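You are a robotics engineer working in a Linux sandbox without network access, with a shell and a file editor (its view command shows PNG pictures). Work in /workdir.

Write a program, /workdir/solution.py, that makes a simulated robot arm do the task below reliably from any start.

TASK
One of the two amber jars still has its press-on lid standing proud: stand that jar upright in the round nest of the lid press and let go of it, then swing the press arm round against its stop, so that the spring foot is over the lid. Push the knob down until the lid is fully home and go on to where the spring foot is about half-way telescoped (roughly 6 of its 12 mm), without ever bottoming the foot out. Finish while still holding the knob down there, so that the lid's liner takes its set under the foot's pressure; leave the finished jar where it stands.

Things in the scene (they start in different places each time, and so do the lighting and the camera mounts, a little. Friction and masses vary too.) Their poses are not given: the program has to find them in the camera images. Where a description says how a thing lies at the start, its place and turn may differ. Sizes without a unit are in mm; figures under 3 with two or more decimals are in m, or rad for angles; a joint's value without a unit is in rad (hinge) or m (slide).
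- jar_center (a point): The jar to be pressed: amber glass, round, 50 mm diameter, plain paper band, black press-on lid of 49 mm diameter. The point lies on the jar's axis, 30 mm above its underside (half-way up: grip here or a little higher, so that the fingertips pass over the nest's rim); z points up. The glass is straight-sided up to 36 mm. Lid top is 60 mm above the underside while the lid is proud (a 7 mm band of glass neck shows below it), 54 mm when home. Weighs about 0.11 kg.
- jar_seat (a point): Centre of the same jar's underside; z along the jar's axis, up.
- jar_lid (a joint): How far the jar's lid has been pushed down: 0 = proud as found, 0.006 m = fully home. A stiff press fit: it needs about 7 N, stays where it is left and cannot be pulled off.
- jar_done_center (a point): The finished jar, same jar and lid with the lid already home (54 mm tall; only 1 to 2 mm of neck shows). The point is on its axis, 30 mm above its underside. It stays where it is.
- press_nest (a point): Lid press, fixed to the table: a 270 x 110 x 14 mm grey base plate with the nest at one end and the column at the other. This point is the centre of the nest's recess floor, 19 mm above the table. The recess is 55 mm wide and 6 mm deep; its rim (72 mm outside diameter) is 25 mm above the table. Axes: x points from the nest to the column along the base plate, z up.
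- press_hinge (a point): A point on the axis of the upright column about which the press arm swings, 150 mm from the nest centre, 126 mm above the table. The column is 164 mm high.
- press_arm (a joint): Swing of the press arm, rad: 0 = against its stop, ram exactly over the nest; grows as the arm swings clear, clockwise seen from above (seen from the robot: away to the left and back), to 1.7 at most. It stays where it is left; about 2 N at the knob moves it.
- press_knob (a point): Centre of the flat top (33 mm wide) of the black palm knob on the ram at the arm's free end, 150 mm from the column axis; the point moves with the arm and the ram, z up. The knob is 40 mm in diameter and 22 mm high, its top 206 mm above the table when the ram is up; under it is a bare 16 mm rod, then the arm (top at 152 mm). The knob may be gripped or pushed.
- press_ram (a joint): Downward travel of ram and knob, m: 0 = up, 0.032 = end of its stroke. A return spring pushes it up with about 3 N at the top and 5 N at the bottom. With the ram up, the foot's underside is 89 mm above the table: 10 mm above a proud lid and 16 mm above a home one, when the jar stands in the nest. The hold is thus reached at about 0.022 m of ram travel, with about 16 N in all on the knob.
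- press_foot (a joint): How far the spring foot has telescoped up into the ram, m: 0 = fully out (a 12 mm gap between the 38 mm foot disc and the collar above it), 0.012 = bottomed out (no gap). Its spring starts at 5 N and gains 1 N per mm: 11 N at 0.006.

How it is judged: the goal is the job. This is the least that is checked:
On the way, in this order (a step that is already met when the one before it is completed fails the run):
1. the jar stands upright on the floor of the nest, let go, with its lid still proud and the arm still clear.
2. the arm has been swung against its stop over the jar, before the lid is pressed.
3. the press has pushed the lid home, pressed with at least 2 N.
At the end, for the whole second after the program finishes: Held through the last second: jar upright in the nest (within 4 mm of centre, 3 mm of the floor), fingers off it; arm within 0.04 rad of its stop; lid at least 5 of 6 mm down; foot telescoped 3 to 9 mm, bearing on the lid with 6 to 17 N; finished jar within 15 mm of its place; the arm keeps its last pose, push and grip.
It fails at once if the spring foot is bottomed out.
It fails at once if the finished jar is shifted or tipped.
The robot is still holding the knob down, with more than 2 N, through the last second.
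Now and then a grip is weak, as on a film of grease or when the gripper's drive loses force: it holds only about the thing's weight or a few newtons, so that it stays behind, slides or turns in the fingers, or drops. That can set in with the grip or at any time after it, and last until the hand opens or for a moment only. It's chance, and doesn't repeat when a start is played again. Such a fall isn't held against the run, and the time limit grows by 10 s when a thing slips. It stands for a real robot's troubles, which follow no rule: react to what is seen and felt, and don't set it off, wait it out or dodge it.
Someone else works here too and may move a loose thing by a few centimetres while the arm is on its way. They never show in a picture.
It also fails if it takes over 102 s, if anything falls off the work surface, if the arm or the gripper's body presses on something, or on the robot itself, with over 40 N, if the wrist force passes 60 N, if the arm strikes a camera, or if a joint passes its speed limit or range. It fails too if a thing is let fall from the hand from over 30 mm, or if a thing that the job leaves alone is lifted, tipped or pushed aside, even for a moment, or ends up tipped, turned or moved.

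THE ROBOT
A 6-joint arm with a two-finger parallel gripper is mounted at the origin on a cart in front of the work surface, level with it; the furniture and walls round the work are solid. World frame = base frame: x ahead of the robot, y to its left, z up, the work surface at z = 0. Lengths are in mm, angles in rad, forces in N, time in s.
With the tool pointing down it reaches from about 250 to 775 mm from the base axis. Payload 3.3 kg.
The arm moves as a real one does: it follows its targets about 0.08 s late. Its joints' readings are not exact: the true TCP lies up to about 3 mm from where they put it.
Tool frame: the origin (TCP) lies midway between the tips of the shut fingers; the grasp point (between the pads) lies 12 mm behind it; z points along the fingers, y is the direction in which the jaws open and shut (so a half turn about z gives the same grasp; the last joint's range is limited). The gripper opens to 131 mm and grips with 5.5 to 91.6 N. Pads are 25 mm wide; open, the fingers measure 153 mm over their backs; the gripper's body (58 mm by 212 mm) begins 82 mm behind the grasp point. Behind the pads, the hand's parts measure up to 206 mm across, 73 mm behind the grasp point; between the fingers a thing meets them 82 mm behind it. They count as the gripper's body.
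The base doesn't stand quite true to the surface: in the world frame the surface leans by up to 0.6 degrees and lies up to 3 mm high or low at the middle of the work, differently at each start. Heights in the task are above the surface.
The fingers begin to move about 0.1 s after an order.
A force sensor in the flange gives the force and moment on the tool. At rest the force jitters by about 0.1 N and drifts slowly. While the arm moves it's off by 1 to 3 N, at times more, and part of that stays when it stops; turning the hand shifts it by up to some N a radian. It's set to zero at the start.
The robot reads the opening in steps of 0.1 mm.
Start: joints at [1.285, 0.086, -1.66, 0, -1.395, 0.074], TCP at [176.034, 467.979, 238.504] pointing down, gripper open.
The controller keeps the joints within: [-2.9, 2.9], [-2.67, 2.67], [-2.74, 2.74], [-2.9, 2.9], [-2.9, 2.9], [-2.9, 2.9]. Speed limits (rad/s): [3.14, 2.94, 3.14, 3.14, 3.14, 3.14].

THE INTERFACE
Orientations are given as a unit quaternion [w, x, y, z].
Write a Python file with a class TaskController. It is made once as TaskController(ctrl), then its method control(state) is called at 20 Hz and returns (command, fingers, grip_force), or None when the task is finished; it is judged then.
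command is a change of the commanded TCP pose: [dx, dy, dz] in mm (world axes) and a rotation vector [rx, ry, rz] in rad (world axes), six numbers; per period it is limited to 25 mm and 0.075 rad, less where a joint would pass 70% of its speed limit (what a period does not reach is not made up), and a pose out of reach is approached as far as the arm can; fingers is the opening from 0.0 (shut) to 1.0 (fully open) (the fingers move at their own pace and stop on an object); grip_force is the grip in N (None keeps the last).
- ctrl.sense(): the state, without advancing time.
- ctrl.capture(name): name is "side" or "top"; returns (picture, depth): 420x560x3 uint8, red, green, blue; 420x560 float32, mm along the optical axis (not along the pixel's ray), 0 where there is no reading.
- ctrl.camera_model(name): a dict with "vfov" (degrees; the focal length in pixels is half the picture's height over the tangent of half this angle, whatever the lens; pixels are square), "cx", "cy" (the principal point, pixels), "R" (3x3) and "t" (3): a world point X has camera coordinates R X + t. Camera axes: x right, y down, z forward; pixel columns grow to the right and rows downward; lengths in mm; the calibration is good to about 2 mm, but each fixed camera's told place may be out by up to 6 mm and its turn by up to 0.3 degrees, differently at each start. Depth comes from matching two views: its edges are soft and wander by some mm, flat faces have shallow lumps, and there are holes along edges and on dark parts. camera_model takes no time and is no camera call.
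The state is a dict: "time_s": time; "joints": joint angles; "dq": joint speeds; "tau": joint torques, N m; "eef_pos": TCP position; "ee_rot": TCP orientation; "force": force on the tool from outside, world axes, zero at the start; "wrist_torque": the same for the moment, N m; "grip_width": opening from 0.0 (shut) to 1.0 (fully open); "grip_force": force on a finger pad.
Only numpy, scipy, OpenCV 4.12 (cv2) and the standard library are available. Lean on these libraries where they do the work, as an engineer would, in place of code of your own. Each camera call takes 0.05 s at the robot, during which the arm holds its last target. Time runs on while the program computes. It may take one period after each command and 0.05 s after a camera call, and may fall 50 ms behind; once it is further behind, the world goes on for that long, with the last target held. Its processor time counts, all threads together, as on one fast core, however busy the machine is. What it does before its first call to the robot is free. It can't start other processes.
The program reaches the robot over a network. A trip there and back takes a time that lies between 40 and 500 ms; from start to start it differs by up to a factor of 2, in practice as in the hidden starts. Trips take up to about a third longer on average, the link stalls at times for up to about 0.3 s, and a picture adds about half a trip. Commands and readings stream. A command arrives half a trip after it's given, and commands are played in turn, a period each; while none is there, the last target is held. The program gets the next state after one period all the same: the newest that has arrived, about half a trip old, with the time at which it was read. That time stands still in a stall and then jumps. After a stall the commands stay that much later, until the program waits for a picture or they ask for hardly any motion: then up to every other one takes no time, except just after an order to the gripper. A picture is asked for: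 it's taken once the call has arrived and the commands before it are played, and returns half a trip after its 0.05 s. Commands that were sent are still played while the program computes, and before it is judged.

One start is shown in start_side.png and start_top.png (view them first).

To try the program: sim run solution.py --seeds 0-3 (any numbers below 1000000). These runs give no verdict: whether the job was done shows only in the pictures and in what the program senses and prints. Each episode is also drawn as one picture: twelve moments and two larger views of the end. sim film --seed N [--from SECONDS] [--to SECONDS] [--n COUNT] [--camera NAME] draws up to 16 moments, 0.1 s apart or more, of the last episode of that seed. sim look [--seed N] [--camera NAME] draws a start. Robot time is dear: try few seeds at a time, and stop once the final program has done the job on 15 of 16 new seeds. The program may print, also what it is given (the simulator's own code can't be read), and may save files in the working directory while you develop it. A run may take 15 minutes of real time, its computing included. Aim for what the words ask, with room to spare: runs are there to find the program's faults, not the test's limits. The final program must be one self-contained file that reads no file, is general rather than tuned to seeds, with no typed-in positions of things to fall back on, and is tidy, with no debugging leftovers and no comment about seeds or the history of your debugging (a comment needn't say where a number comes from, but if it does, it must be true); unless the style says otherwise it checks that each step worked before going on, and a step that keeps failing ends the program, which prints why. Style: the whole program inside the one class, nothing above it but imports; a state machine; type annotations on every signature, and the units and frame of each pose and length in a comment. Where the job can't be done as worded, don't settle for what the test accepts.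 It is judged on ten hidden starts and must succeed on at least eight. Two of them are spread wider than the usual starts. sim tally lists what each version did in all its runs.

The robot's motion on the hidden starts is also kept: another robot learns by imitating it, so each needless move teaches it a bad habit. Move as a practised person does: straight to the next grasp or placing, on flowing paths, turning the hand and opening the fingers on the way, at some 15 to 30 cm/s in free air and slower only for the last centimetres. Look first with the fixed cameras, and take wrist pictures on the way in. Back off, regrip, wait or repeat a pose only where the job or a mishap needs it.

View /workdir/start_side.png

View /workdir/start_top.png

```bash
cd /workdir; ls -la; sim --help; sim run --help; sim look --help; sim film --help; nproc; python3 -V
```

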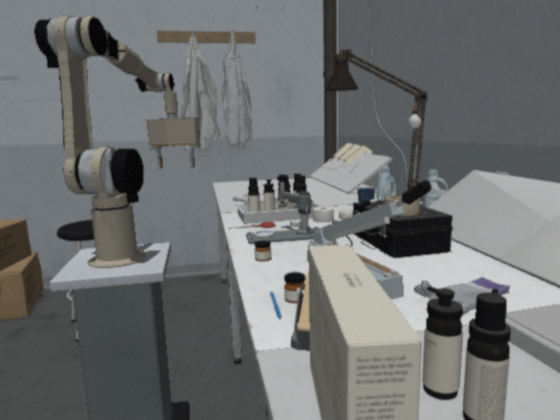

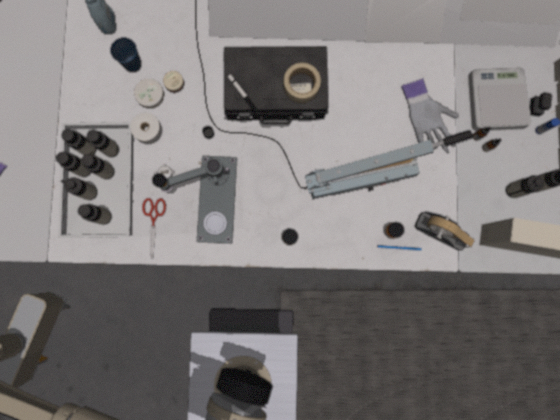

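```text
total 660
drwxr-xr-x  3 agent agent   4096 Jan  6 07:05 .
drwxr-xr-x 23 root  root    4096 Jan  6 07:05 ..
drwxr-xr-x  2 agent agent   4096 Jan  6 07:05 pics
-rw-r--r--  1 agent agent 311161 Jan  1  1970 start_side.png
-rw-r--r--  1 agent agent 348322 Jan  1  1970 start_top.png
usage: sim [-h] {run,look,film,tally} ...

positional arguments:
  {run,look,film,tally}

options:
  -h, --help            show this help message and exit
usage: sim run [-h] [--seeds SEEDS] [--film] program

positional arguments:
  program

options:
  -h, --help     show this help message and exit
  --seeds SEEDS
  --film
usage: sim look [-h] [--seed SEED] [--camera CAMERA]

options:
  -h, --help       show this help message and exit
  --seed SEED
  --camera CAMERA
usage: sim film [-h] [--seed SEED] [--from START] [--to STOP] [--n N]
                [--camera CAMERA]

options:
  -h, --help       show this help message and exit
  --seed SEED
  --from START
  --to STOP
  --n N
  --camera CAMERA
4
Python 3.13.15
```

```bash
cd /workdir; mkdir -p data; cat > grab.py <<'E'
import numpy as np, pickle, time, os
class TaskController:
    def __init__(s, ctrl):
        s.c=ctrl
    def control(s, st):
        d={'st':st}
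        for n in ('top','side'):
            d[n]=[s.c.capture(n) for _ in range(2)]; d[n+'_m']=s.c.camera_model(n)
            print(n, s.c.sense()['time_s'], d[n+'_m'])
        print(st)
        pickle.dump(d,open('/workdir/data/g_%d.pkl'%(time.time()*1000),'wb'))
        return None
E
sim run grab.py --seeds 0-7; ls data pics; sim tally
```

```text
seed 0: ran (2.18 s)
  peaks (forces smoothed over 0.04 s; joint_speed as a share of its limit): {'wrist_N': 0.03, 'joint_speed': 0.0}
  printed:
    top 0.3917 {'vfov': 44.53907486047881, 'cx': 275.33445086516093, 'cy': 204.2476139373467, 'R': array([[ 0.00265634, -0.99998925, -0.00380021],
           [-0.99357785, -0.0022094 , -0.11312902],
           [ 0.11311941,  0.00407631, -0.99357304]]), 't': array([ -57.46608768,  544.98238815, 1519.91207169])}
    side 0.8167 {'vfov': 53.312079195599594, 'cx': 282.36587921565064, 'cy': 208.8751155523659, 'R': array([[ 0.97919032, -0.20151323, -0.02405677],
           [-0.06089157, -0.17864849, -0.98202695],
           [ 0.19359371,  0.96305614, -0.18720133]]), 't': array([-518.30519477,  159.55738201, 1316.86401277])}
    {'time_s': 0.0, 'joints': array([ 1.28498779e+00,  8.64925297e-02, -1.66076582e+00,  1.18721054e-04,
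           -1.39519847e+00,  7.39680234e-02]), 'dq': array([ 0.00131728, -0.00078006, -0.00216189, -0.00122654, -0.00230356,
           -0.00036303]), 'tau': array([-1.42042219e-02, -2.87817292e+01,  2.30136500e+01, -9.87698503e-01,
           -1.61938007e-02,  2.78322660e-03]), 'eef_pos': array([175.93919877, 467.78006288, 238.08618533]), 'ee_rot': array([ 2.26052178e-04,  8.22217826e-01,  5.69172782e-01, -3.72842553e-04]), 'force': array([0., 0., 0.]), 'wrist_torque': array([-6.27189659e-05, -8.82475888e-04,  5.33818842e-04]), 'grip_force': 0.0, 'grip_width': 0.9998932764140877}
seed 1: ran (2.02 s)
  peaks (forces smoothed over 0.04 s; joint_speed as a share of its limit): {'wrist_N': 0.02, 'joint_speed': 0.0}
  printed:
    top 0.3083 {'vfov': 44.53907486047881, 'cx': 275.33445086516093, 'cy': 204.2476139373467, 'R': array([[-0.01920695, -0.99980449,  0.00469846],
           [-0.99639497,  0.01875264, -0.08273695],
           [ 0.08263266, -0.00627064, -0.99656035]]), 't': array([ -63.54578336,  511.49499206, 1528.03342644])}
    side 0.6667 {'vfov': 53.312079195599594, 'cx': 282.36587921565064, 'cy': 208.8751155523659, 'R': array([[ 0.98180152, -0.18895719, -0.01899887],
           [-0.06119894, -0.2200961 , -0.97355657],
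           [ 0.17977894,  0.95700203, -0.22765467]]), 't': array([-522.7267736 ,  132.84685392, 1324.13970916])}
    {'time_s': 0.0, 'joints': array([ 1.28500676e+00,  8.65020022e-02, -1.66078713e+00,  1.06430059e-04,
           -1.39519788e+00,  7.40073620e-02]), 'dq': array([-0.00066572,  0.00041927, -0.00224512, -0.00015951,  0.00229374,
            0.00241472]), 'tau': array([-1.83982419e-01, -2.84825648e+01,  2.30748055e+01, -1.00906986e+00,
            2.01950651e-02,  6.58382912e-03]), 'eef_pos': array([175.93175978, 467.77332623, 238.07217387]), 'ee_rot': array([ 2.40255116e-04,  8.22223006e-01,  5.69165288e-01, -3.80775191e-04]), 'force': array([0., 0., 0.]), 'wrist_torque': array([0.0102284 , 0.00681854, 0.00385417]), 'grip_force': 0.0, 'grip_width': 0.9998932764140877}
seed 2: ran (2.29 s)
  peaks (forces smoothed over 0.04 s; joint_speed as a share of its limit): {'wrist_N': 0.01, 'joint_speed': 0.0}
  printed:
    top 0.475 {'vfov': 44.53907486047881, 'cx': 275.33445086516093, 'cy': 204.2476139373467, 'R': array([[-0.02928082, -0.99948694, -0.01298062],
           [-0.99325806,  0.03055066, -0.1118261 ],
           [ 0.11216529,  0.00961875, -0.99364301]]), 't': array([ -51.93842948,  530.88948469, 1543.37376956])}
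    side 0.9167 {'vfov': 53.312079195599594, 'cx': 282.36587921565064, 'cy': 208.8751155523659, 'R': array([[ 0.98144501, -0.19100134, -0.01685773],
           [-0.05182015, -0.17956909, -0.98237957],
           [ 0.18460868,  0.96502509, -0.18613491]]), 't': array([-528.96825575,  169.65907217, 1320.46865462])}
    {'time_s': 0.0, 'joints': array([ 1.28502234e+00,  8.65088880e-02, -1.66077690e+00,  1.16848166e-04,
           -1.39520928e+00,  7.40194543e-02]), 'dq': array([-0.00096693, -0.00109709,  0.00178642,  0.00068394,  0.00164388,
           -0.00214331]), 'tau': array([ 2.61015666e-02, -2.26177962e+01,  2.29996331e+01, -9.82392441e-01,
           -1.99054264e-02, -5.06682887e-03]), 'eef_pos': array([175.92106288, 467.77713588, 238.0729797 ]), 'ee_rot': array([ 2.38804045e-04,  8.22222532e-01,  5.69165970e-01, -3.87130301e-04]), 'force': array([0., 0., 0.]), 'wrist_torque': array([-0.00015702,  0.00148596,  0.00112055]), 'grip_force': 0.0, 'grip_width': 0.9998932764140877}
seed 3: ran (2.38 s)
  peaks (forces smoothed over 0.04 s; joint_speed as a share of its limit): {'wrist_N': 0.03, 'joint_speed': 0.0}
  printed:
    top 0.4917 {'vfov': 44.53907486047881, 'cx': 275.33445086516093, 'cy': 204.2476139373467, 'R': array([[-0.01241747, -0.9999032 , -0.00627673],
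           [-0.99411608,  0.01302064, -0.10753457],
           [ 0.10760589,  0.00490449, -0.99418153]]), 't': array([ -62.55949211,  524.24628686, 1537.1152664 ])}
    side 1.0167 {'vfov': 53.312079195599594, 'cx': 282.36587921565064, 'cy': 208.8751155523659, 'R': array([[ 0.97955311, -0.19760303,  0.03779872],
           [-0.0051734 , -0.2125578 , -0.9771348 ],
           [ 0.20111921,  0.95695988, -0.20923394]]), 't': array([-533.63197453,  107.57476933, 1319.86962889])}
    {'time_s': 0.0, 'joints': array([ 1.28500327e+00,  8.65053735e-02, -1.66079396e+00,  1.11382311e-04,
           -1.39517385e+00,  7.39996957e-02]), 'dq': array([-1.32429912e-03,  1.41054335e-03,  2.50707420e-05,  1.37024885e-03,
            3.02304211e-05, -1.54887520e-03]), 'tau': array([ 2.14229619e-01, -2.25792257e+01,  1.90705375e+01, -9.43733782e-01,
           -1.08067378e-02, -1.06458132e-03]), 'eef_pos': array([175.93323945, 467.77821908, 238.06706554]), 'ee_rot': array([ 2.34013507e-04,  8.22222067e-01,  5.69166650e-01, -3.76932004e-04]), 'force': array([0., 0., 0.]), 'wrist_torque': array([-0.00805225,  0.0012612 ,  0.00613843]), 'grip_force': 0.0, 'grip_width': 0.9998932764140877}
seed 4: ran (2.06 s)
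  peaks (forces smoothed over 0.04 s; joint_speed as a share of its limit): {'wrist_N': 0.03, 'joint_speed': 0.0}
  printed:
    top 0.325 {'vfov': 44.53907486047881, 'cx': 275.33445086516093, 'cy': 204.2476139373467, 'R': array([[-0.0327714 , -0.99944312,  0.0062844 ],
           [-0.99349299,  0.03188879, -0.10933796],
           [ 0.10907667, -0.00982666, -0.99398477]]), 't': array([ -60.76378664,  551.20748647, 1513.19958884])}
    side 0.7083 {'vfov': 53.312079195599594, 'cx': 282.36587921565064, 'cy': 208.8751155523659, 'R': array([[ 0.97962682, -0.20017437,  0.01617137],
           [-0.02586859, -0.20562978, -0.9782879 ],
           [ 0.19915348,  0.95793873, -0.20661868]]), 't': array([-539.89859258,  148.82441129, 1312.69348098])}
    {'time_s': 0.0, 'joints': array([ 1.28500914e+00,  8.65023860e-02, -1.66078379e+00,  1.29358225e-04,
           -1.39519491e+00,  7.39985016e-02]), 'dq': array([-0.00025406,  0.00073859, -0.00030003, -0.0013134 , -0.00202086,
            0.00081576]), 'tau': array([-1.31433818e-01, -2.84752869e+01,  1.91299867e+01, -9.98395593e-01,
            1.06827692e-02, -3.87188854e-03]), 'eef_pos': array([175.92373689, 467.77812773, 238.0723957 ]), 'ee_rot': array([ 2.29611158e-04,  8.22220950e-01,  5.69168260e-01, -3.85562804e-04]), 'force': array([0., 0., 0.]), 'wrist_torque': array([ 0.00142841, -0.00267159,  0.01250175]), 'grip_force': 0.0, 'grip_width': 0.9998932764140877}
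seed 5: ran (2.2 s)
  peaks (forces smoothed over 0.04 s; joint_speed as a share of its limit): {'wrist_N': 0.03, 'joint_speed': 0.0}
  printed:
    top 0.4833 {'vfov': 44.53907486047881, 'cx': 275.33445086516093, 'cy': 204.2476139373467, 'R': array([[-0.0197941 , -0.99977802, -0.00721887],
           [-0.99255461,  0.02051798, -0.12005985],
           [ 0.12018131,  0.00478864, -0.99274041]]), 't': array([ -61.32953101,  536.07582356, 1537.32207591])}
    side 0.85 {'vfov': 53.312079195599594, 'cx': 282.36587921565064, 'cy': 208.8751155523659, 'R': array([[ 0.98479484, -0.17234026, -0.02186209],
           [-0.05386493, -0.18327943, -0.98158404],
           [ 0.16515958,  0.9678365 , -0.18977573]]), 't': array([-510.60177344,  153.27228441, 1333.5687969 ])}
    {'time_s': 0.0, 'joints': array([ 1.28500978e+00,  8.64935054e-02, -1.66078496e+00,  9.31003582e-05,
           -1.39518700e+00,  7.39795627e-02]), 'dq': array([ 0.00055607,  0.00278172, -0.00059563, -0.00233336, -0.00090278,
           -0.00022509]), 'tau': array([-2.32632857e-02, -2.26669798e+01,  2.29834101e+01, -9.84216030e-01,
           -3.16846379e-02,  3.29643381e-03]), 'eef_pos': array([175.93619781, 467.77754556, 238.07807086]), 'ee_rot': array([ 2.38586730e-04,  8.22213577e-01,  5.69178919e-01, -3.68276593e-04]), 'force': array([0., 0., 0.]), 'wrist_torque': array([-0.01203157, -0.00423164, -0.00102646]), 'grip_force': 0.0, 'grip_width': 0.9998932764140877}
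seed 6: ran (2.02 s)
  peaks (forces smoothed over 0.04 s; joint_speed as a share of its limit): {'wrist_N': 0.02, 'joint_speed': 0.0}
  printed:
    top 0.3083 {'vfov': 44.53907486047881, 'cx': 275.33445086516093, 'cy': 204.2476139373467, 'R': array([[ 0.02378019, -0.99971126, -0.0034499 ],
           [-0.99465006, -0.02331251, -0.10063686],
           [ 0.10052737,  0.0058246 , -0.99491724]]), 't': array([ -90.6540631 ,  521.51566316, 1551.08150926])}
    side 0.675 {'vfov': 53.312079195599594, 'cx': 282.36587921565064, 'cy': 208.8751155523659, 'R': array([[ 0.98111853, -0.19340357, -0.00121852],
           [-0.0419959 , -0.20688292, -0.97746397],
           [ 0.18879293,  0.95905918, -0.21109882]]), 't': array([-523.16931551,  144.26167025, 1330.9035631 ])}
    {'time_s': 0.0, 'joints': array([ 1.28499003e+00,  8.64867209e-02, -1.66078596e+00,  1.11678743e-04,
           -1.39521800e+00,  7.40170068e-02]), 'dq': array([-1.39543645e-03,  2.43278964e-03,  6.70190458e-05, -1.51304169e-03,
           -1.11326653e-03,  1.22777864e-03]), 'tau': array([-1.67641876e-01, -2.24016827e+01,  2.30521823e+01, -9.98830443e-01,
            1.31267911e-02,  3.08434844e-03]), 'eef_pos': array([175.93618546, 467.76520438, 238.08007508]), 'ee_rot': array([ 2.39398153e-04,  8.22230771e-01,  5.69154069e-01, -3.83828823e-04]), 'force': array([0., 0., 0.]), 'wrist_torque': array([ 0.00148814, -0.00805172,  0.00555196]), 'grip_force': 0.0, 'grip_width': 0.9998932764140877}
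seed 7: ran (1.97 s)
  peaks (forces smoothed over 0.04 s; joint_speed as a share of its limit): {'wrist_N': 0.02, 'joint_speed': 0.0}
  printed:
    top 0.3167 {'vfov': 44.53907486047881, 'cx': 275.33445086516093, 'cy': 204.2476139373467, 'R': array([[-0.01580976, -0.99976046,  0.01513533],
           [-0.99461949,  0.01417488, -0.1026214 ],
           [ 0.10238227, -0.01667632, -0.99460533]]), 't': array([ -86.03362012,  522.4965369 , 1515.04608831])}
    side 0.6333 {'vfov': 53.312079195599594, 'cx': 282.36587921565064, 'cy': 208.8751155523659, 'R': array([[ 0.98212056, -0.18669483,  0.02417138],
           [-0.00933327, -0.17652928, -0.98425114],
           [ 0.18802155,  0.96642768, -0.17511551]]), 't': array([-521.37051518,  134.74019125, 1335.38051285])}
    {'time_s': 0.0, 'joints': array([ 1.28499011e+00,  8.65102875e-02, -1.66079056e+00,  8.52478416e-05,
           -1.39518910e+00,  7.39846320e-02]), 'dq': array([-0.00117812,  0.00018443, -0.00016074,  0.00058933,  0.00227394,
           -0.00179521]), 'tau': array([ 8.83932583e-02, -2.26728618e+01,  1.90424524e+01, -9.57367400e-01,
           -3.21226916e-02, -9.82825909e-03]), 'eef_pos': array([175.94692067, 467.76971609, 238.06749617]), 'ee_rot': array([ 2.49282682e-04,  8.22220221e-01,  5.69169311e-01, -3.75370646e-04]), 'force': array([0., 0., 0.]), 'wrist_torque': array([ 0.00948835, -0.00330724, -0.00876063]), 'grip_force': 0.0, 'grip_width': 0.9998932764140877}
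8 run
data:
g_1799219147956.pkl
g_1799219148553.pkl
g_1799219148567.pkl
g_1799219148569.pkl
g_1799219156750.pkl
g_1799219157279.pkl
g_1799219157500.pkl
g_1799219157599.pkl

pics:
version 1, grab.py: 8 runs, on seeds 0-7; peak wrist force 0 N, highest fall 0 mm, largest shift of a thing to be left alone 0 mm
The program as it stands hasn't run.
```

```bash
cd /workdir; cat > ld.py <<'E'
import pickle,glob,numpy as np,cv2
T0=[-57.466,-63.546,-51.938,-62.559,-60.764,-61.330,-90.654,-86.034]
def load():
    out={}
    for f in sorted(glob.glob('/workdir/data/g_*.pkl')):
        d=pickle.load(open(f,'rb'))
        i=int(np.argmin(abs(np.array(T0)-d['top_m']['t'][0]))); out[i]=d
    return dict(sorted(out.items()))
def cloud(dep,m):
    f=210/np.tan(np.radians(m['vfov'])/2)
    u,v=np.meshgrid(np.arange(560),np.arange(420))
    P=np.stack([(u-m['cx'])/f*dep,(v-m['cy'])/f*dep,dep],-1)
    return (P-m['t'])@m['R']
def proj(X,m):
    f=210/np.tan(np.radians(m['vfov'])/2)
    p=np.asarray(X)@m['R'].T+m['t']
    return p[...,:2]/p[...,2:]*f+[m['cx'],m['cy']]
E
python3 -c "
from ld import *
D=load()
for n in ('top','side'):
  ims=[D[i][n][0][0][...,::-1] for i in D]
  cv2.imwrite(f'pics/all_{n}.png',np.vstack([np.hstack(ims[0:3]),np.hstack(ims[3:6]),np.hstack(ims[6:8]+[ims[0]*0])]))
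"; python3 -c "import matplotlib; print('mpl')"
```

View /workdir/pics/all_top.png

View /workdir/pics/all_side.png

```text
Traceback (most recent call last):
  File "<string>", line 1, in <module>
    import matplotlib; print('mpl')
    ^^^^^^^^^^^^^^^^^
ModuleNotFoundError: No module named 'matplotlib'
```

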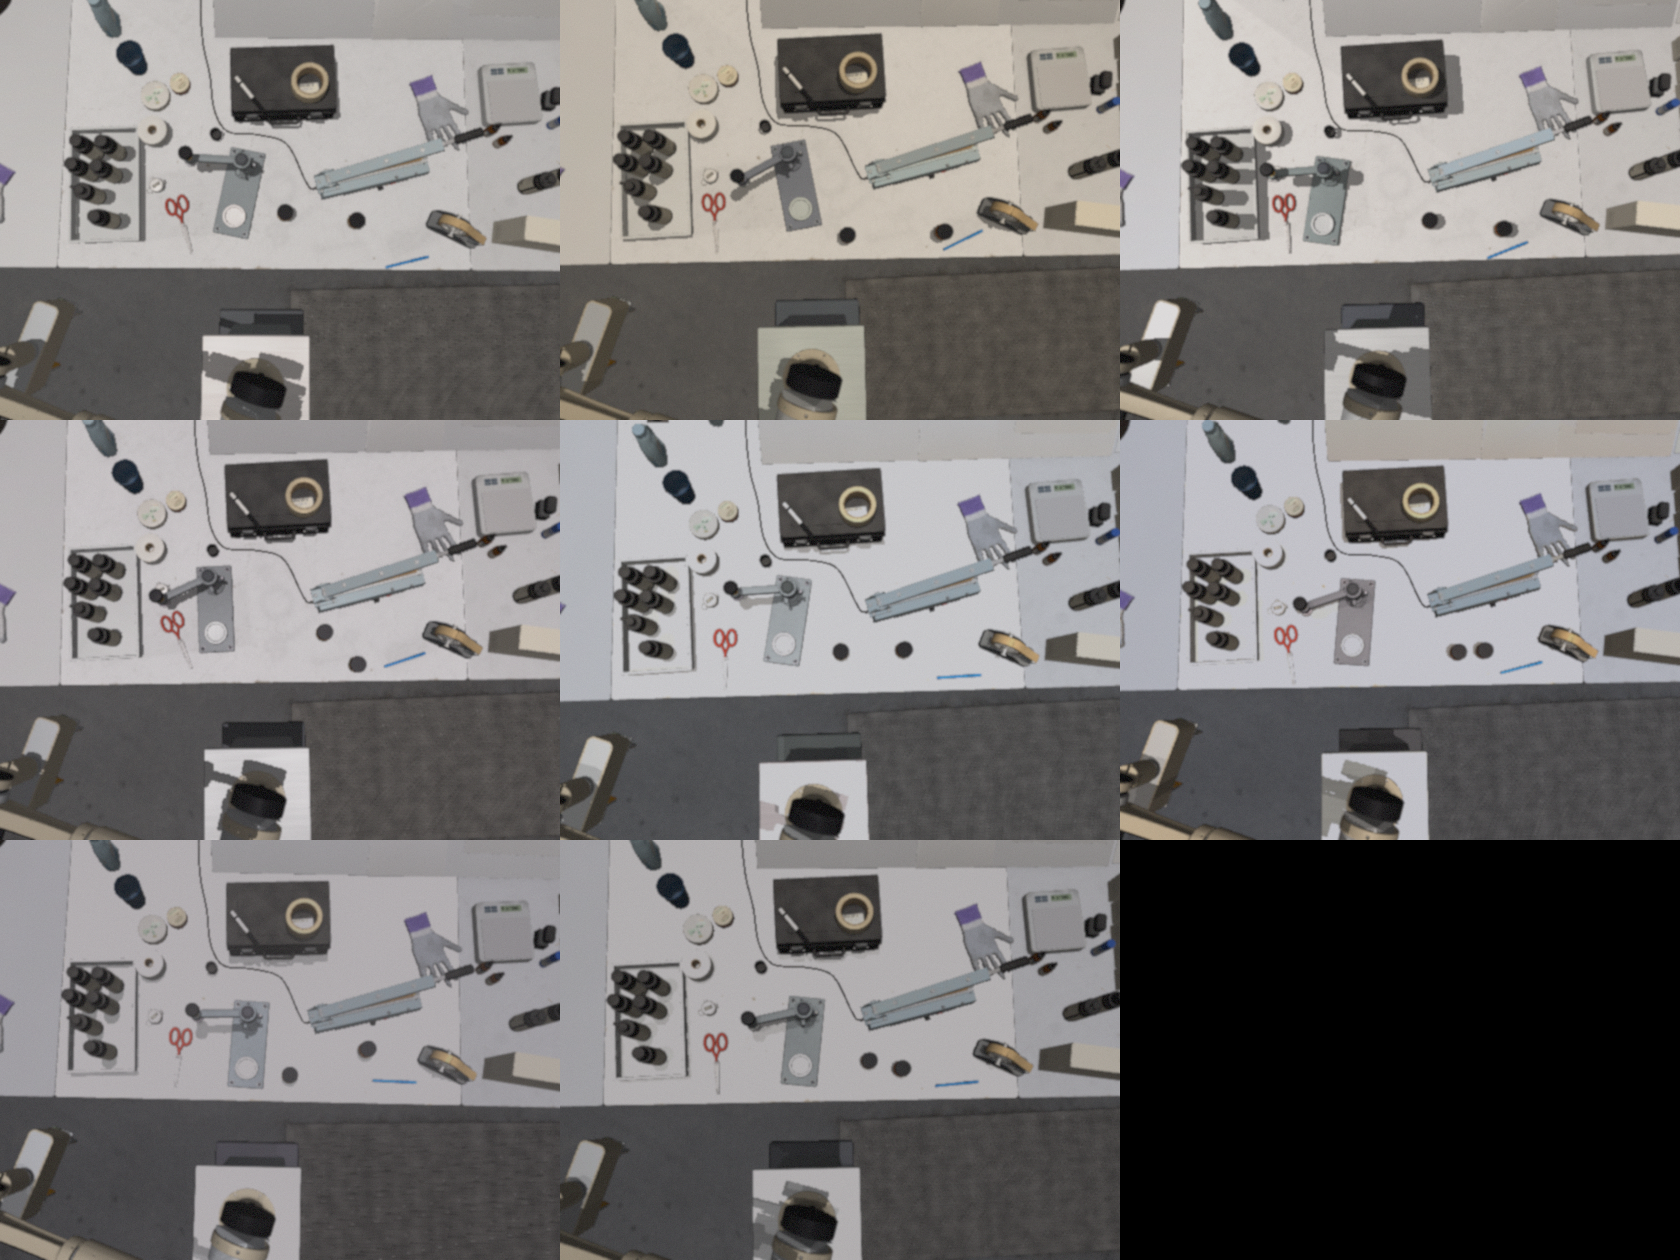

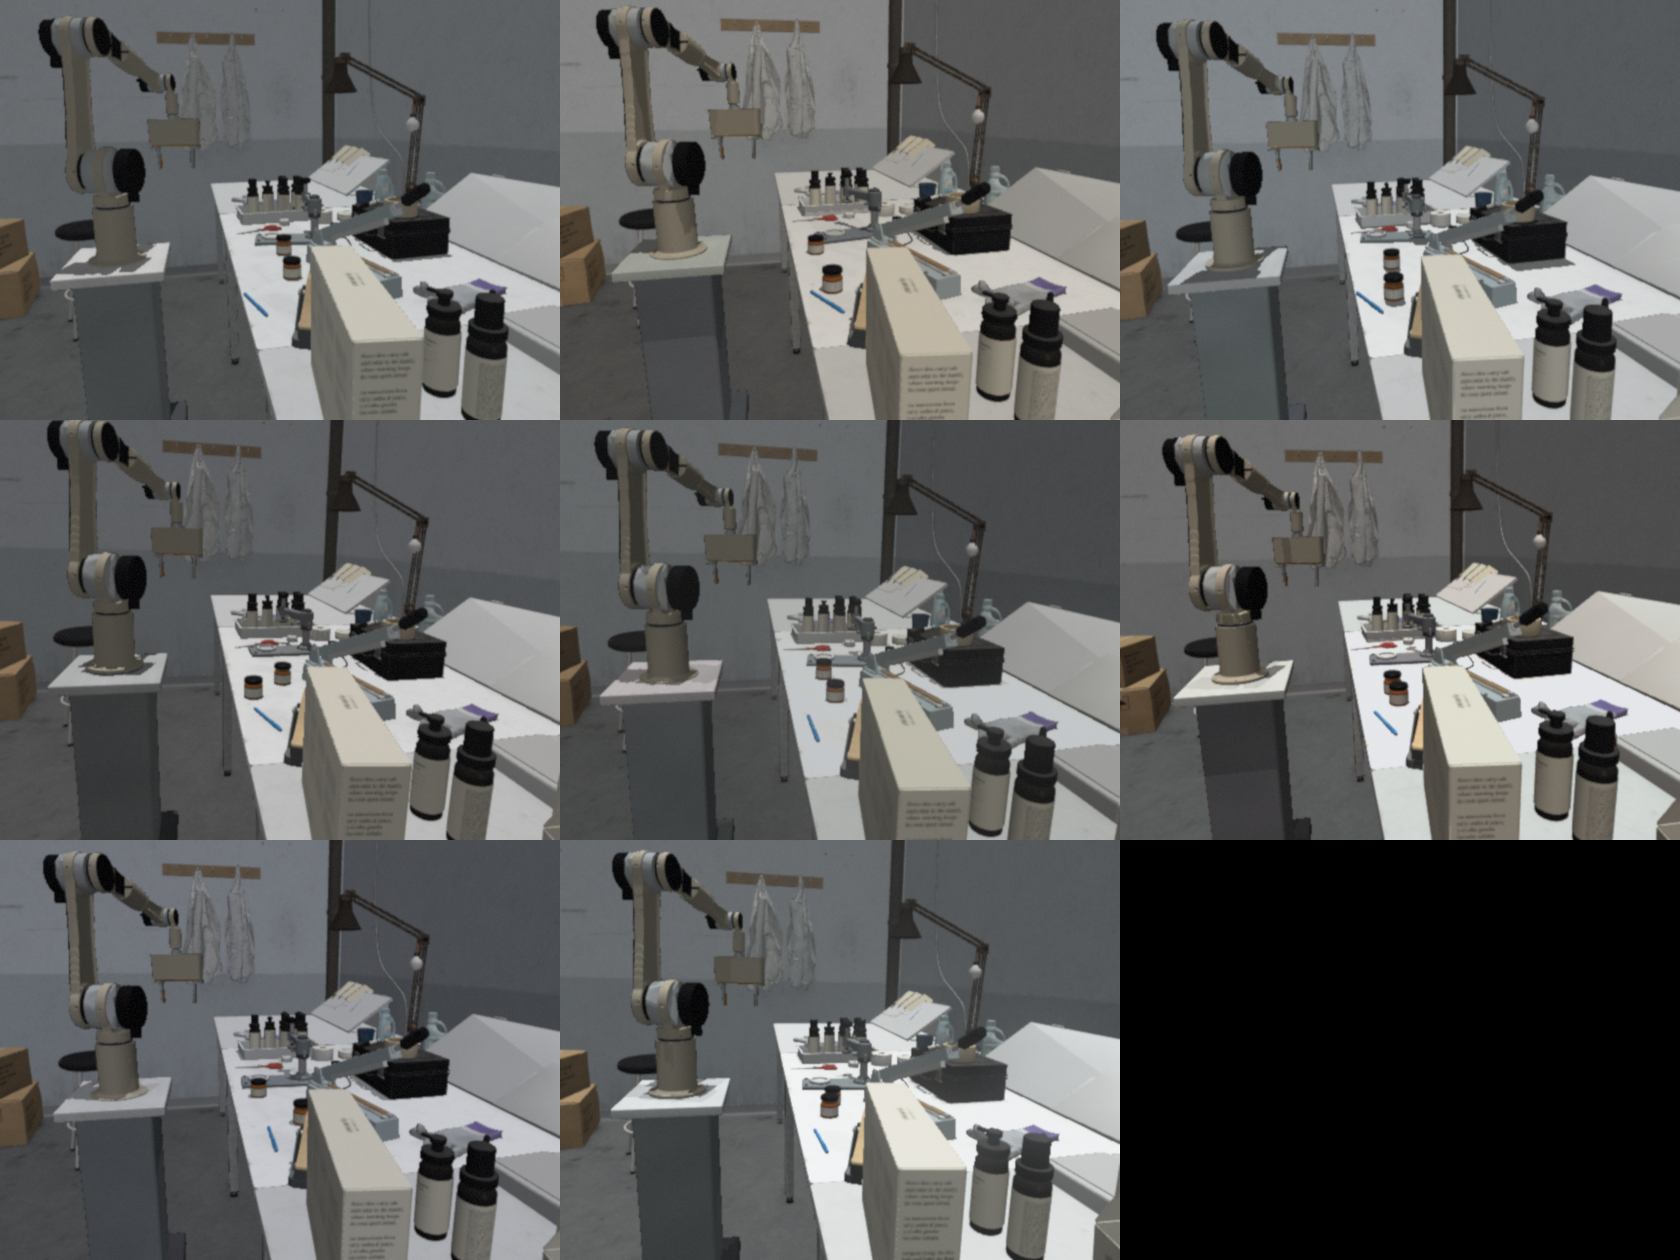

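```bash
cd /workdir; cat > v1.py <<'E'
from ld import *
D=load()
rows=[]
for i in (0,1,5,7):
  im,dep=D[i]['top'][0]; m=D[i]['top_m']; W=cloud(dep,m)
  z=np.clip((W[...,2]+10)/90*255,0,255).astype(np.uint8); c=cv2.applyColorMap(z,cv2.COLORMAP_TURBO); c[dep==0]=255
  s=np.s_[135:265,155:410]
  rows.append(cv2.resize(np.hstack([im[...,::-1][s],c[s]]),None,fx=3.5,fy=3.5,interpolation=cv2.INTER_NEAREST))
cv2.imwrite('pics/z_top.png',np.vstack(rows))
rows=[]
for i in D:
  im,dep=D[i]['side'][0]; m=D[i]['side_m']
  u,v=proj([430,-150,30],m).astype(int)
  s=np.s_[v-60:v+40,u-45:u+45]
  rows.append(cv2.resize(im[...,::-1][s],None,fx=5,fy=5,interpolation=cv2.INTER_CUBIC))
cv2.imwrite('pics/z_side.png',np.vstack([np.hstack(rows[:4]),np.hstack(rows[4:])]))
for i in D:
  a,b=D[i]['top'][0][1],D[i]['top'][1][1]; k=(a>0)&(b>0); k[:150]=0;k[260:]=0
  print(i,np.std((a-b)[k]),np.median(abs(a-b)[k]), np.std(D[i]['top'][0][0].astype(float)-D[i]['top'][1][0]), -D[i]['top_m']['R'].T@D[i]['top_m']['t'],-D[i]['side_m']['R'].T@D[i]['side_m']['t'])
E
python3 v1.py
```

View /workdir/pics/z_top.png

View /workdir/pics/z_side.png

```text
0 5.6502895 3.5979004 2.4642187907536783 [ 369.70352061  -62.45702152 1571.57859734] [  262.29853707 -1344.15464544   390.73959076]
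1 5.9062886 3.6472168 2.5271265124179134 [ 382.16504896  -63.54348667 1565.39561979] [  283.29159784 -1336.73829713   420.84929774]
2 6.1042213 3.7219238 2.490371031683671 [ 352.67649813  -82.97612952 1592.25566024] [  284.17503187 -1344.85350485   403.53771316]
3 5.95321 3.720337 2.4914148990957923 [ 354.98218168  -76.9182304  1584.15353993] [  257.8262467  -1345.64372908   401.44717387]
4 5.738497 3.6506348 2.4651748428063316 [ 380.57468233  -63.43759053 1564.74710732] [  271.32154151 -1334.95106004   425.55100645]
5 5.9335957 3.7631836 2.5010438241612696 [ 346.11317706  -79.67679476 1590.08019989] [  290.84233097 -1350.58214107   392.36579743]
6 5.972649 3.767517 2.5055520087170735 [ 364.9552056   -87.50448499 1595.36869013] [  268.08433367 -1347.75282254   421.32526135]
7 6.6311145 3.651245 2.6508170488345737 [ 363.21120439  -68.15394587 1561.79439275] [  262.22595146 -1364.10027667   379.06626454]
```

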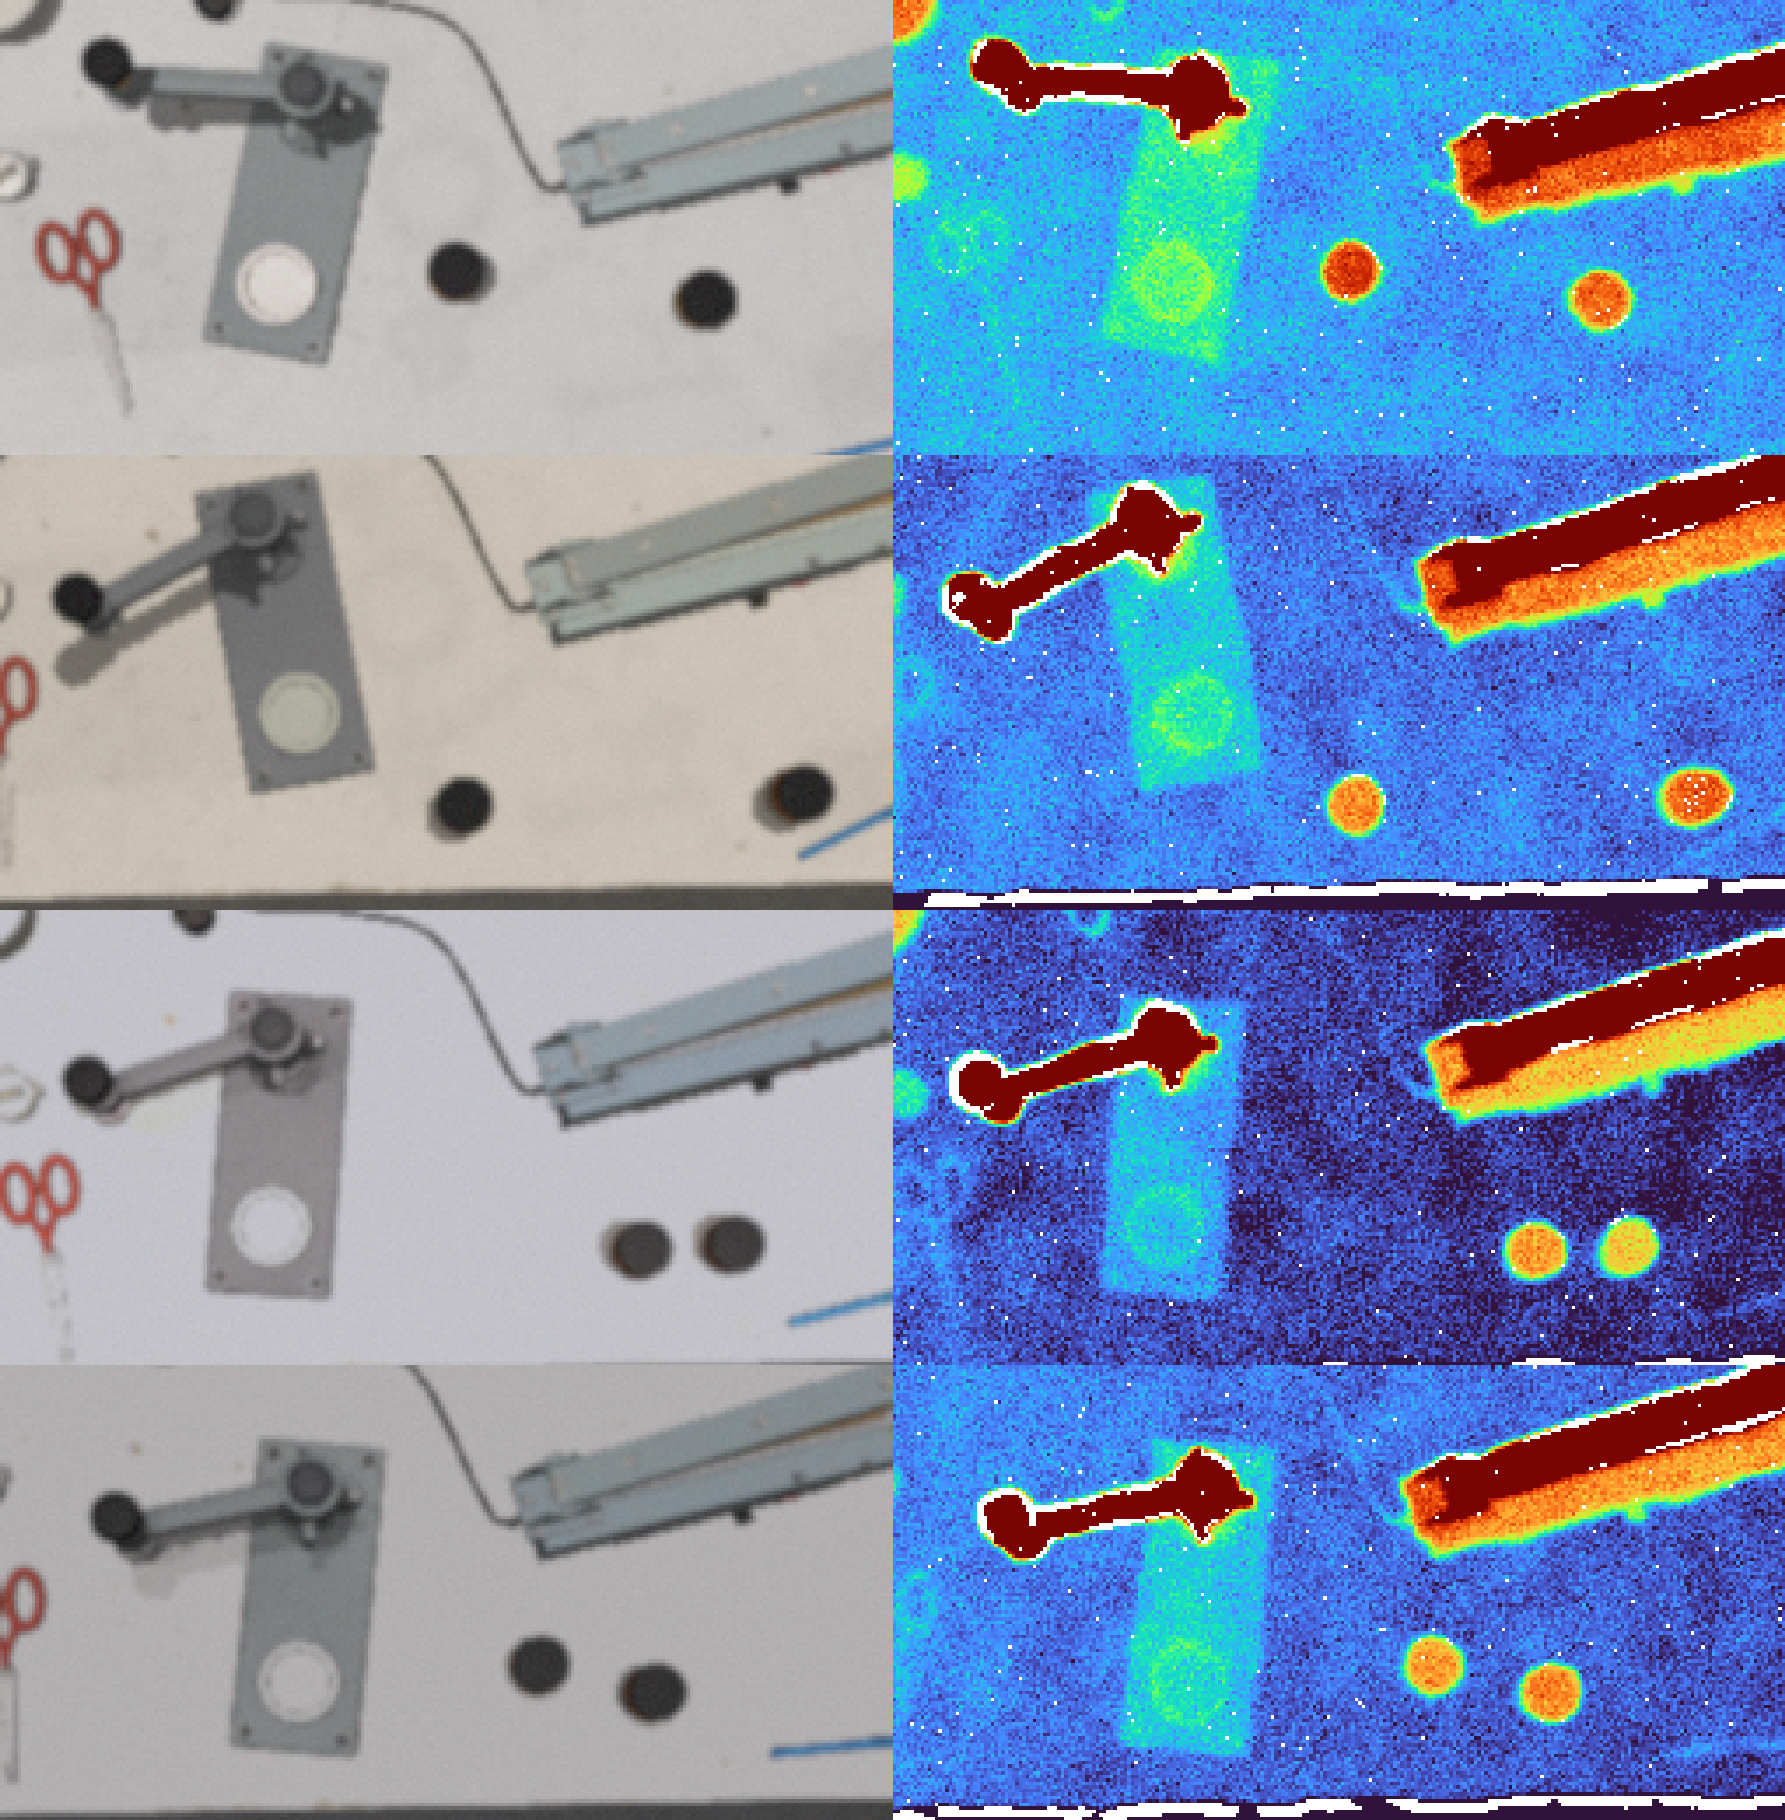

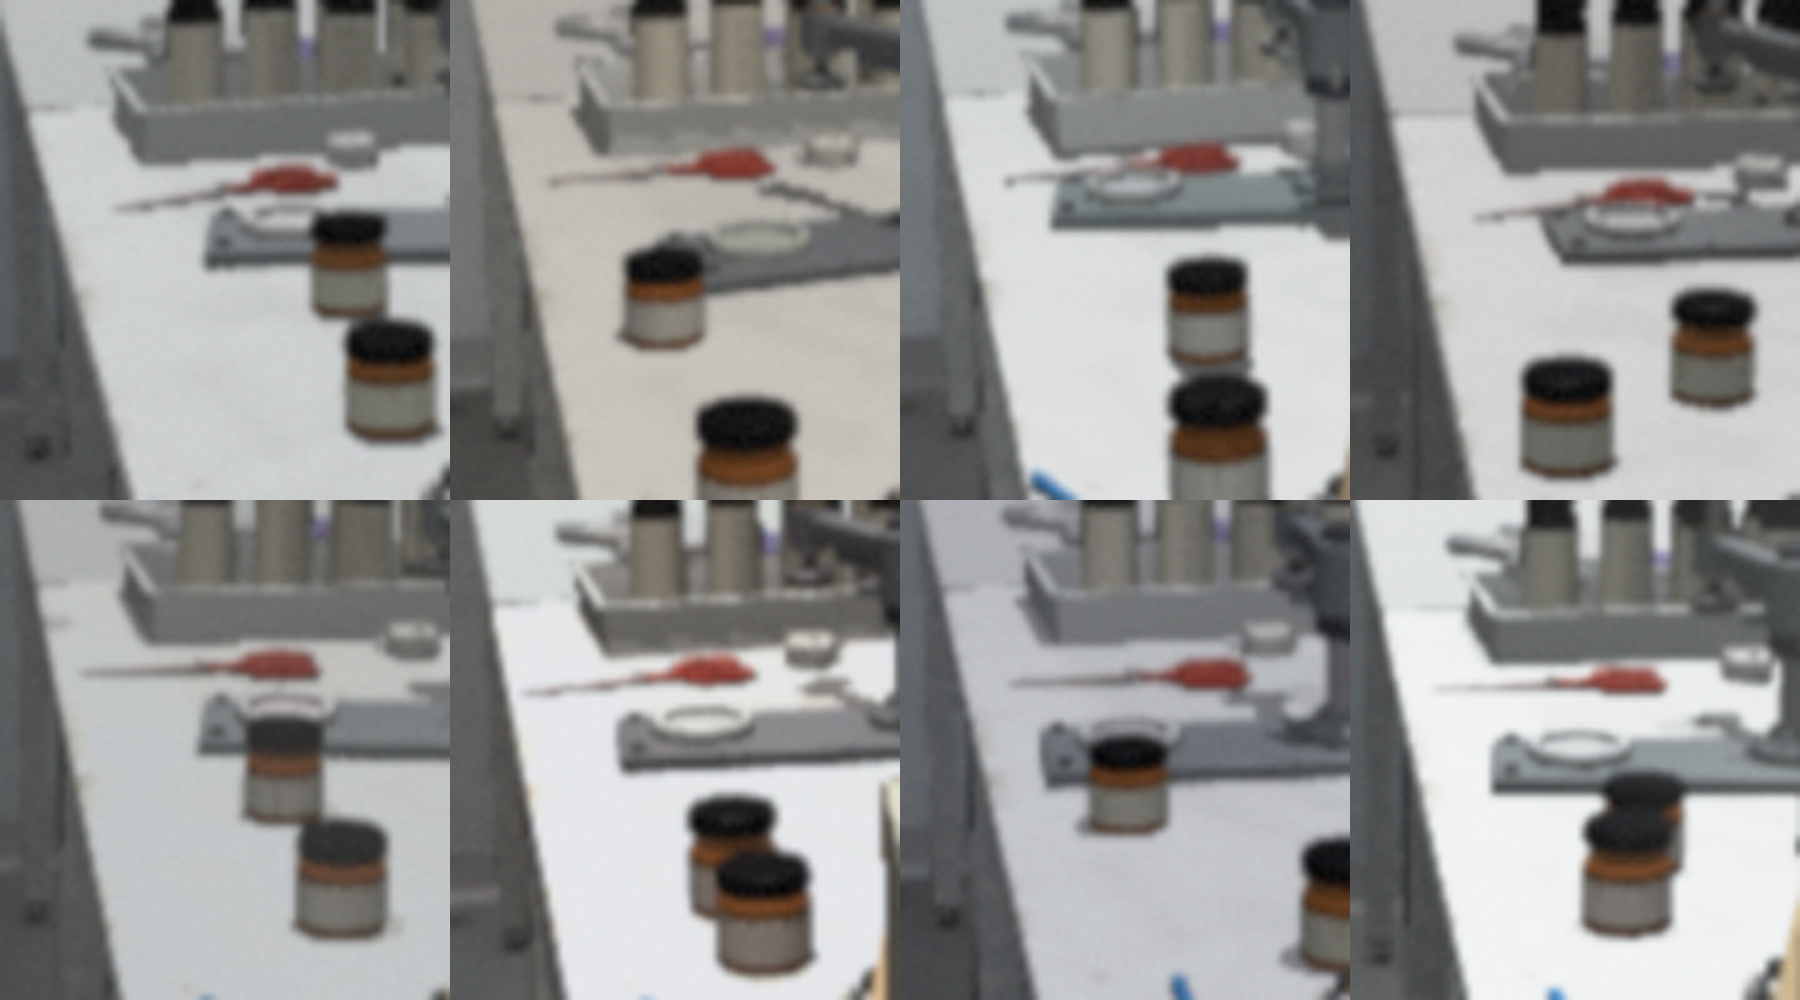

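```bash
cd /workdir; cat > v2.py <<'E'
from ld import *
from scipy import ndimage as ni
D=load()
def plane(W,ok):
    k=ok&(W[...,0]>320)&(W[...,0]<750)&(abs(W[...,1]+50)<400)&(abs(W[...,2])<25)
    P=W[k]; A=np.c_[P[:,:2]-[450,-50],np.ones(len(P))]; w=np.ones(len(P),bool)
    for t in (12,9,8,8):
        c=np.linalg.lstsq(A[w],P[w,2],rcond=None)[0]; w=abs(A@c-P[:,2])<t
    return c
ort=[];lum=[]
for i in D:
  m=D[i]['top_m']
  for fr in (0,1):
    im,dep=D[i]['top'][fr]; W=cloud(dep,m); c=plane(W,dep>0)
    h=W[...,2]-((W[...,:2]-[450,-50])@c[:2]+c[2])
    g=im.mean(2)
    k=(dep>0)&(h>40)&(h<75)&(g<85)&(W[...,0]>300)&(W[...,0]<520)&(W[...,1]<100)&(W[...,1]>-380)
    l,n=ni.label(ni.binary_fill_holes(k)); s=''
    for j in range(1,n+1):
        q=l==j
        if 120<q.sum()<330:
            v,u=ni.center_of_mass(q); r=np.hypot(*(np.mgrid[:420,:560]-np.array([v,u])[:,None,None]))
            a=(r<5.5)&(dep>0); b=(r>12)&(r<19)&(dep>0)&(abs(h)<12)
            s+=' | %s top %.1f ring %.1f d %.1f g %d'%(W[a].mean(0)[:2].round(),h[a].mean(),h[b].mean(),h[a].mean()-h[b].mean(),g[a].mean())
    print(i,(c*[57.3,57.3,1]).round(2),s)
    if i in(0,5): lum.append(cv2.applyColorMap(np.clip(128+cv2.GaussianBlur(np.where(dep>0,h,0),(0,0),2)*20,0,255).astype(np.uint8),cv2.COLORMAP_TURBO))
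  X,Y=np.meshgrid(np.arange(300,-150,-1.),np.arange(250,-250,-1.),indexing='ij')
  uv=proj(np.stack([X,Y,0*X],-1),m).astype(np.float32)
  ort.append(cv2.remap(im[...,::-1],uv[...,0],uv[...,1],cv2.INTER_CUBIC))
cv2.imwrite('pics/o.png',np.vstack([np.hstack(lum[:2]),np.hstack(lum[2:])]))
# cart plate edges
for i,o in enumerate(ort):
    g=o.mean(2); gy=np.abs(np.gradient(g,axis=1)); gx=np.abs(np.gradient(g,axis=0))
    a=gy[160:185].mean(0); b=gx[:,100:125].mean(1)+gx[:,375:400].mean(1)
    print(i,250-a[:130].argmax(),250-370-a[370:].argmax(),300-100-b[100:200].argmax())
E
python3 v2.py
```

View /workdir/pics/o.png

```text
0 [0.08 0.4  9.49]  | [ 496. -297.] top 52.9 ring 0.2 d 52.7 g 39
0 [0.09 0.4  9.19]  | [ 495. -296.] top 53.4 ring 0.1 d 53.4 g 39
1 [-0.42  0.21  4.43]  | [ 417. -105.] top 51.8 ring -0.8 d 52.6 g 38
1 [-0.46  0.22  4.66]  | [ 416. -105.] top 52.4 ring -0.2 d 52.6 g 38
2 [0.18 0.51 6.11]  | [ 475. -168.] top 53.6 ring 0.3 d 53.3 g 41
2 [0.28 0.55 6.17]  | [ 475. -168.] top 53.2 ring 0.8 d 52.4 g 40
3 [ 0.6  -0.03  3.28]  | [ 494. -214.] top 60.3 ring 0.7 d 59.6 g 70 | [ 398. -311.] top 52.9 ring 0.5 d 52.4 g 69
3 [ 0.64 -0.01  3.46]  | [ 495. -214.] top 58.7 ring 0.0 d 58.7 g 70 | [ 398. -311.] top 52.3 ring -0.3 d 52.6 g 69
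4 [-0.38 -0.02  2.22]  | [ 465. -276.] top 54.0 ring -0.4 d 54.4 g 49 | [464. -91.] top 57.1 ring -0.6 d 57.7 g 52
4 [-0.33 -0.04  2.21]  | [ 465. -276.] top 54.5 ring 0.0 d 54.5 g 49 | [465. -90.] top 57.4 ring -0.9 d 58.3 g 52
5 [-0.01  0.61 -3.33]  | [ 447. -339.] top 53.7 ring 0.7 d 53.0 g 62 | [ 446. -257.] top 59.9 ring 0.4 d 59.5 g 64
5 [-0.07  0.56 -3.31]  | [ 447. -340.] top 54.0 ring 0.6 d 53.4 g 62 | [ 445. -256.] top 60.9 ring 0.8 d 60.0 g 63
6 [-0.42 -0.02  4.56]  | [ 507. -353.] top 57.8 ring -0.3 d 58.1 g 70 | [ 429. -123.] top 49.3 ring -1.1 d 50.4 g 70
6 [-0.28 -0.03  4.58]  | [ 430. -122.] top 50.8 ring -0.9 d 51.8 g 71
7 [0.53 0.55 1.69]  | [ 470. -192.] top 53.8 ring -0.3 d 54.2 g 51 | [ 445. -288.] top 57.6 ring 0.8 d 56.8 g 49
7 [0.56 0.5  2.1 ]  | [ 470. -193.] top 53.2 ring -1.0 d 54.1 g 51 | [ 445. -288.] top 56.5 ring 0.5 d 56.0 g 50
0 162 -158 154
1 169 -152 146
2 128 -156 154
3 152 -166 149
4 162 -156 146
5 161 -160 150
6 158 -165 150
7 160 -161 154
```

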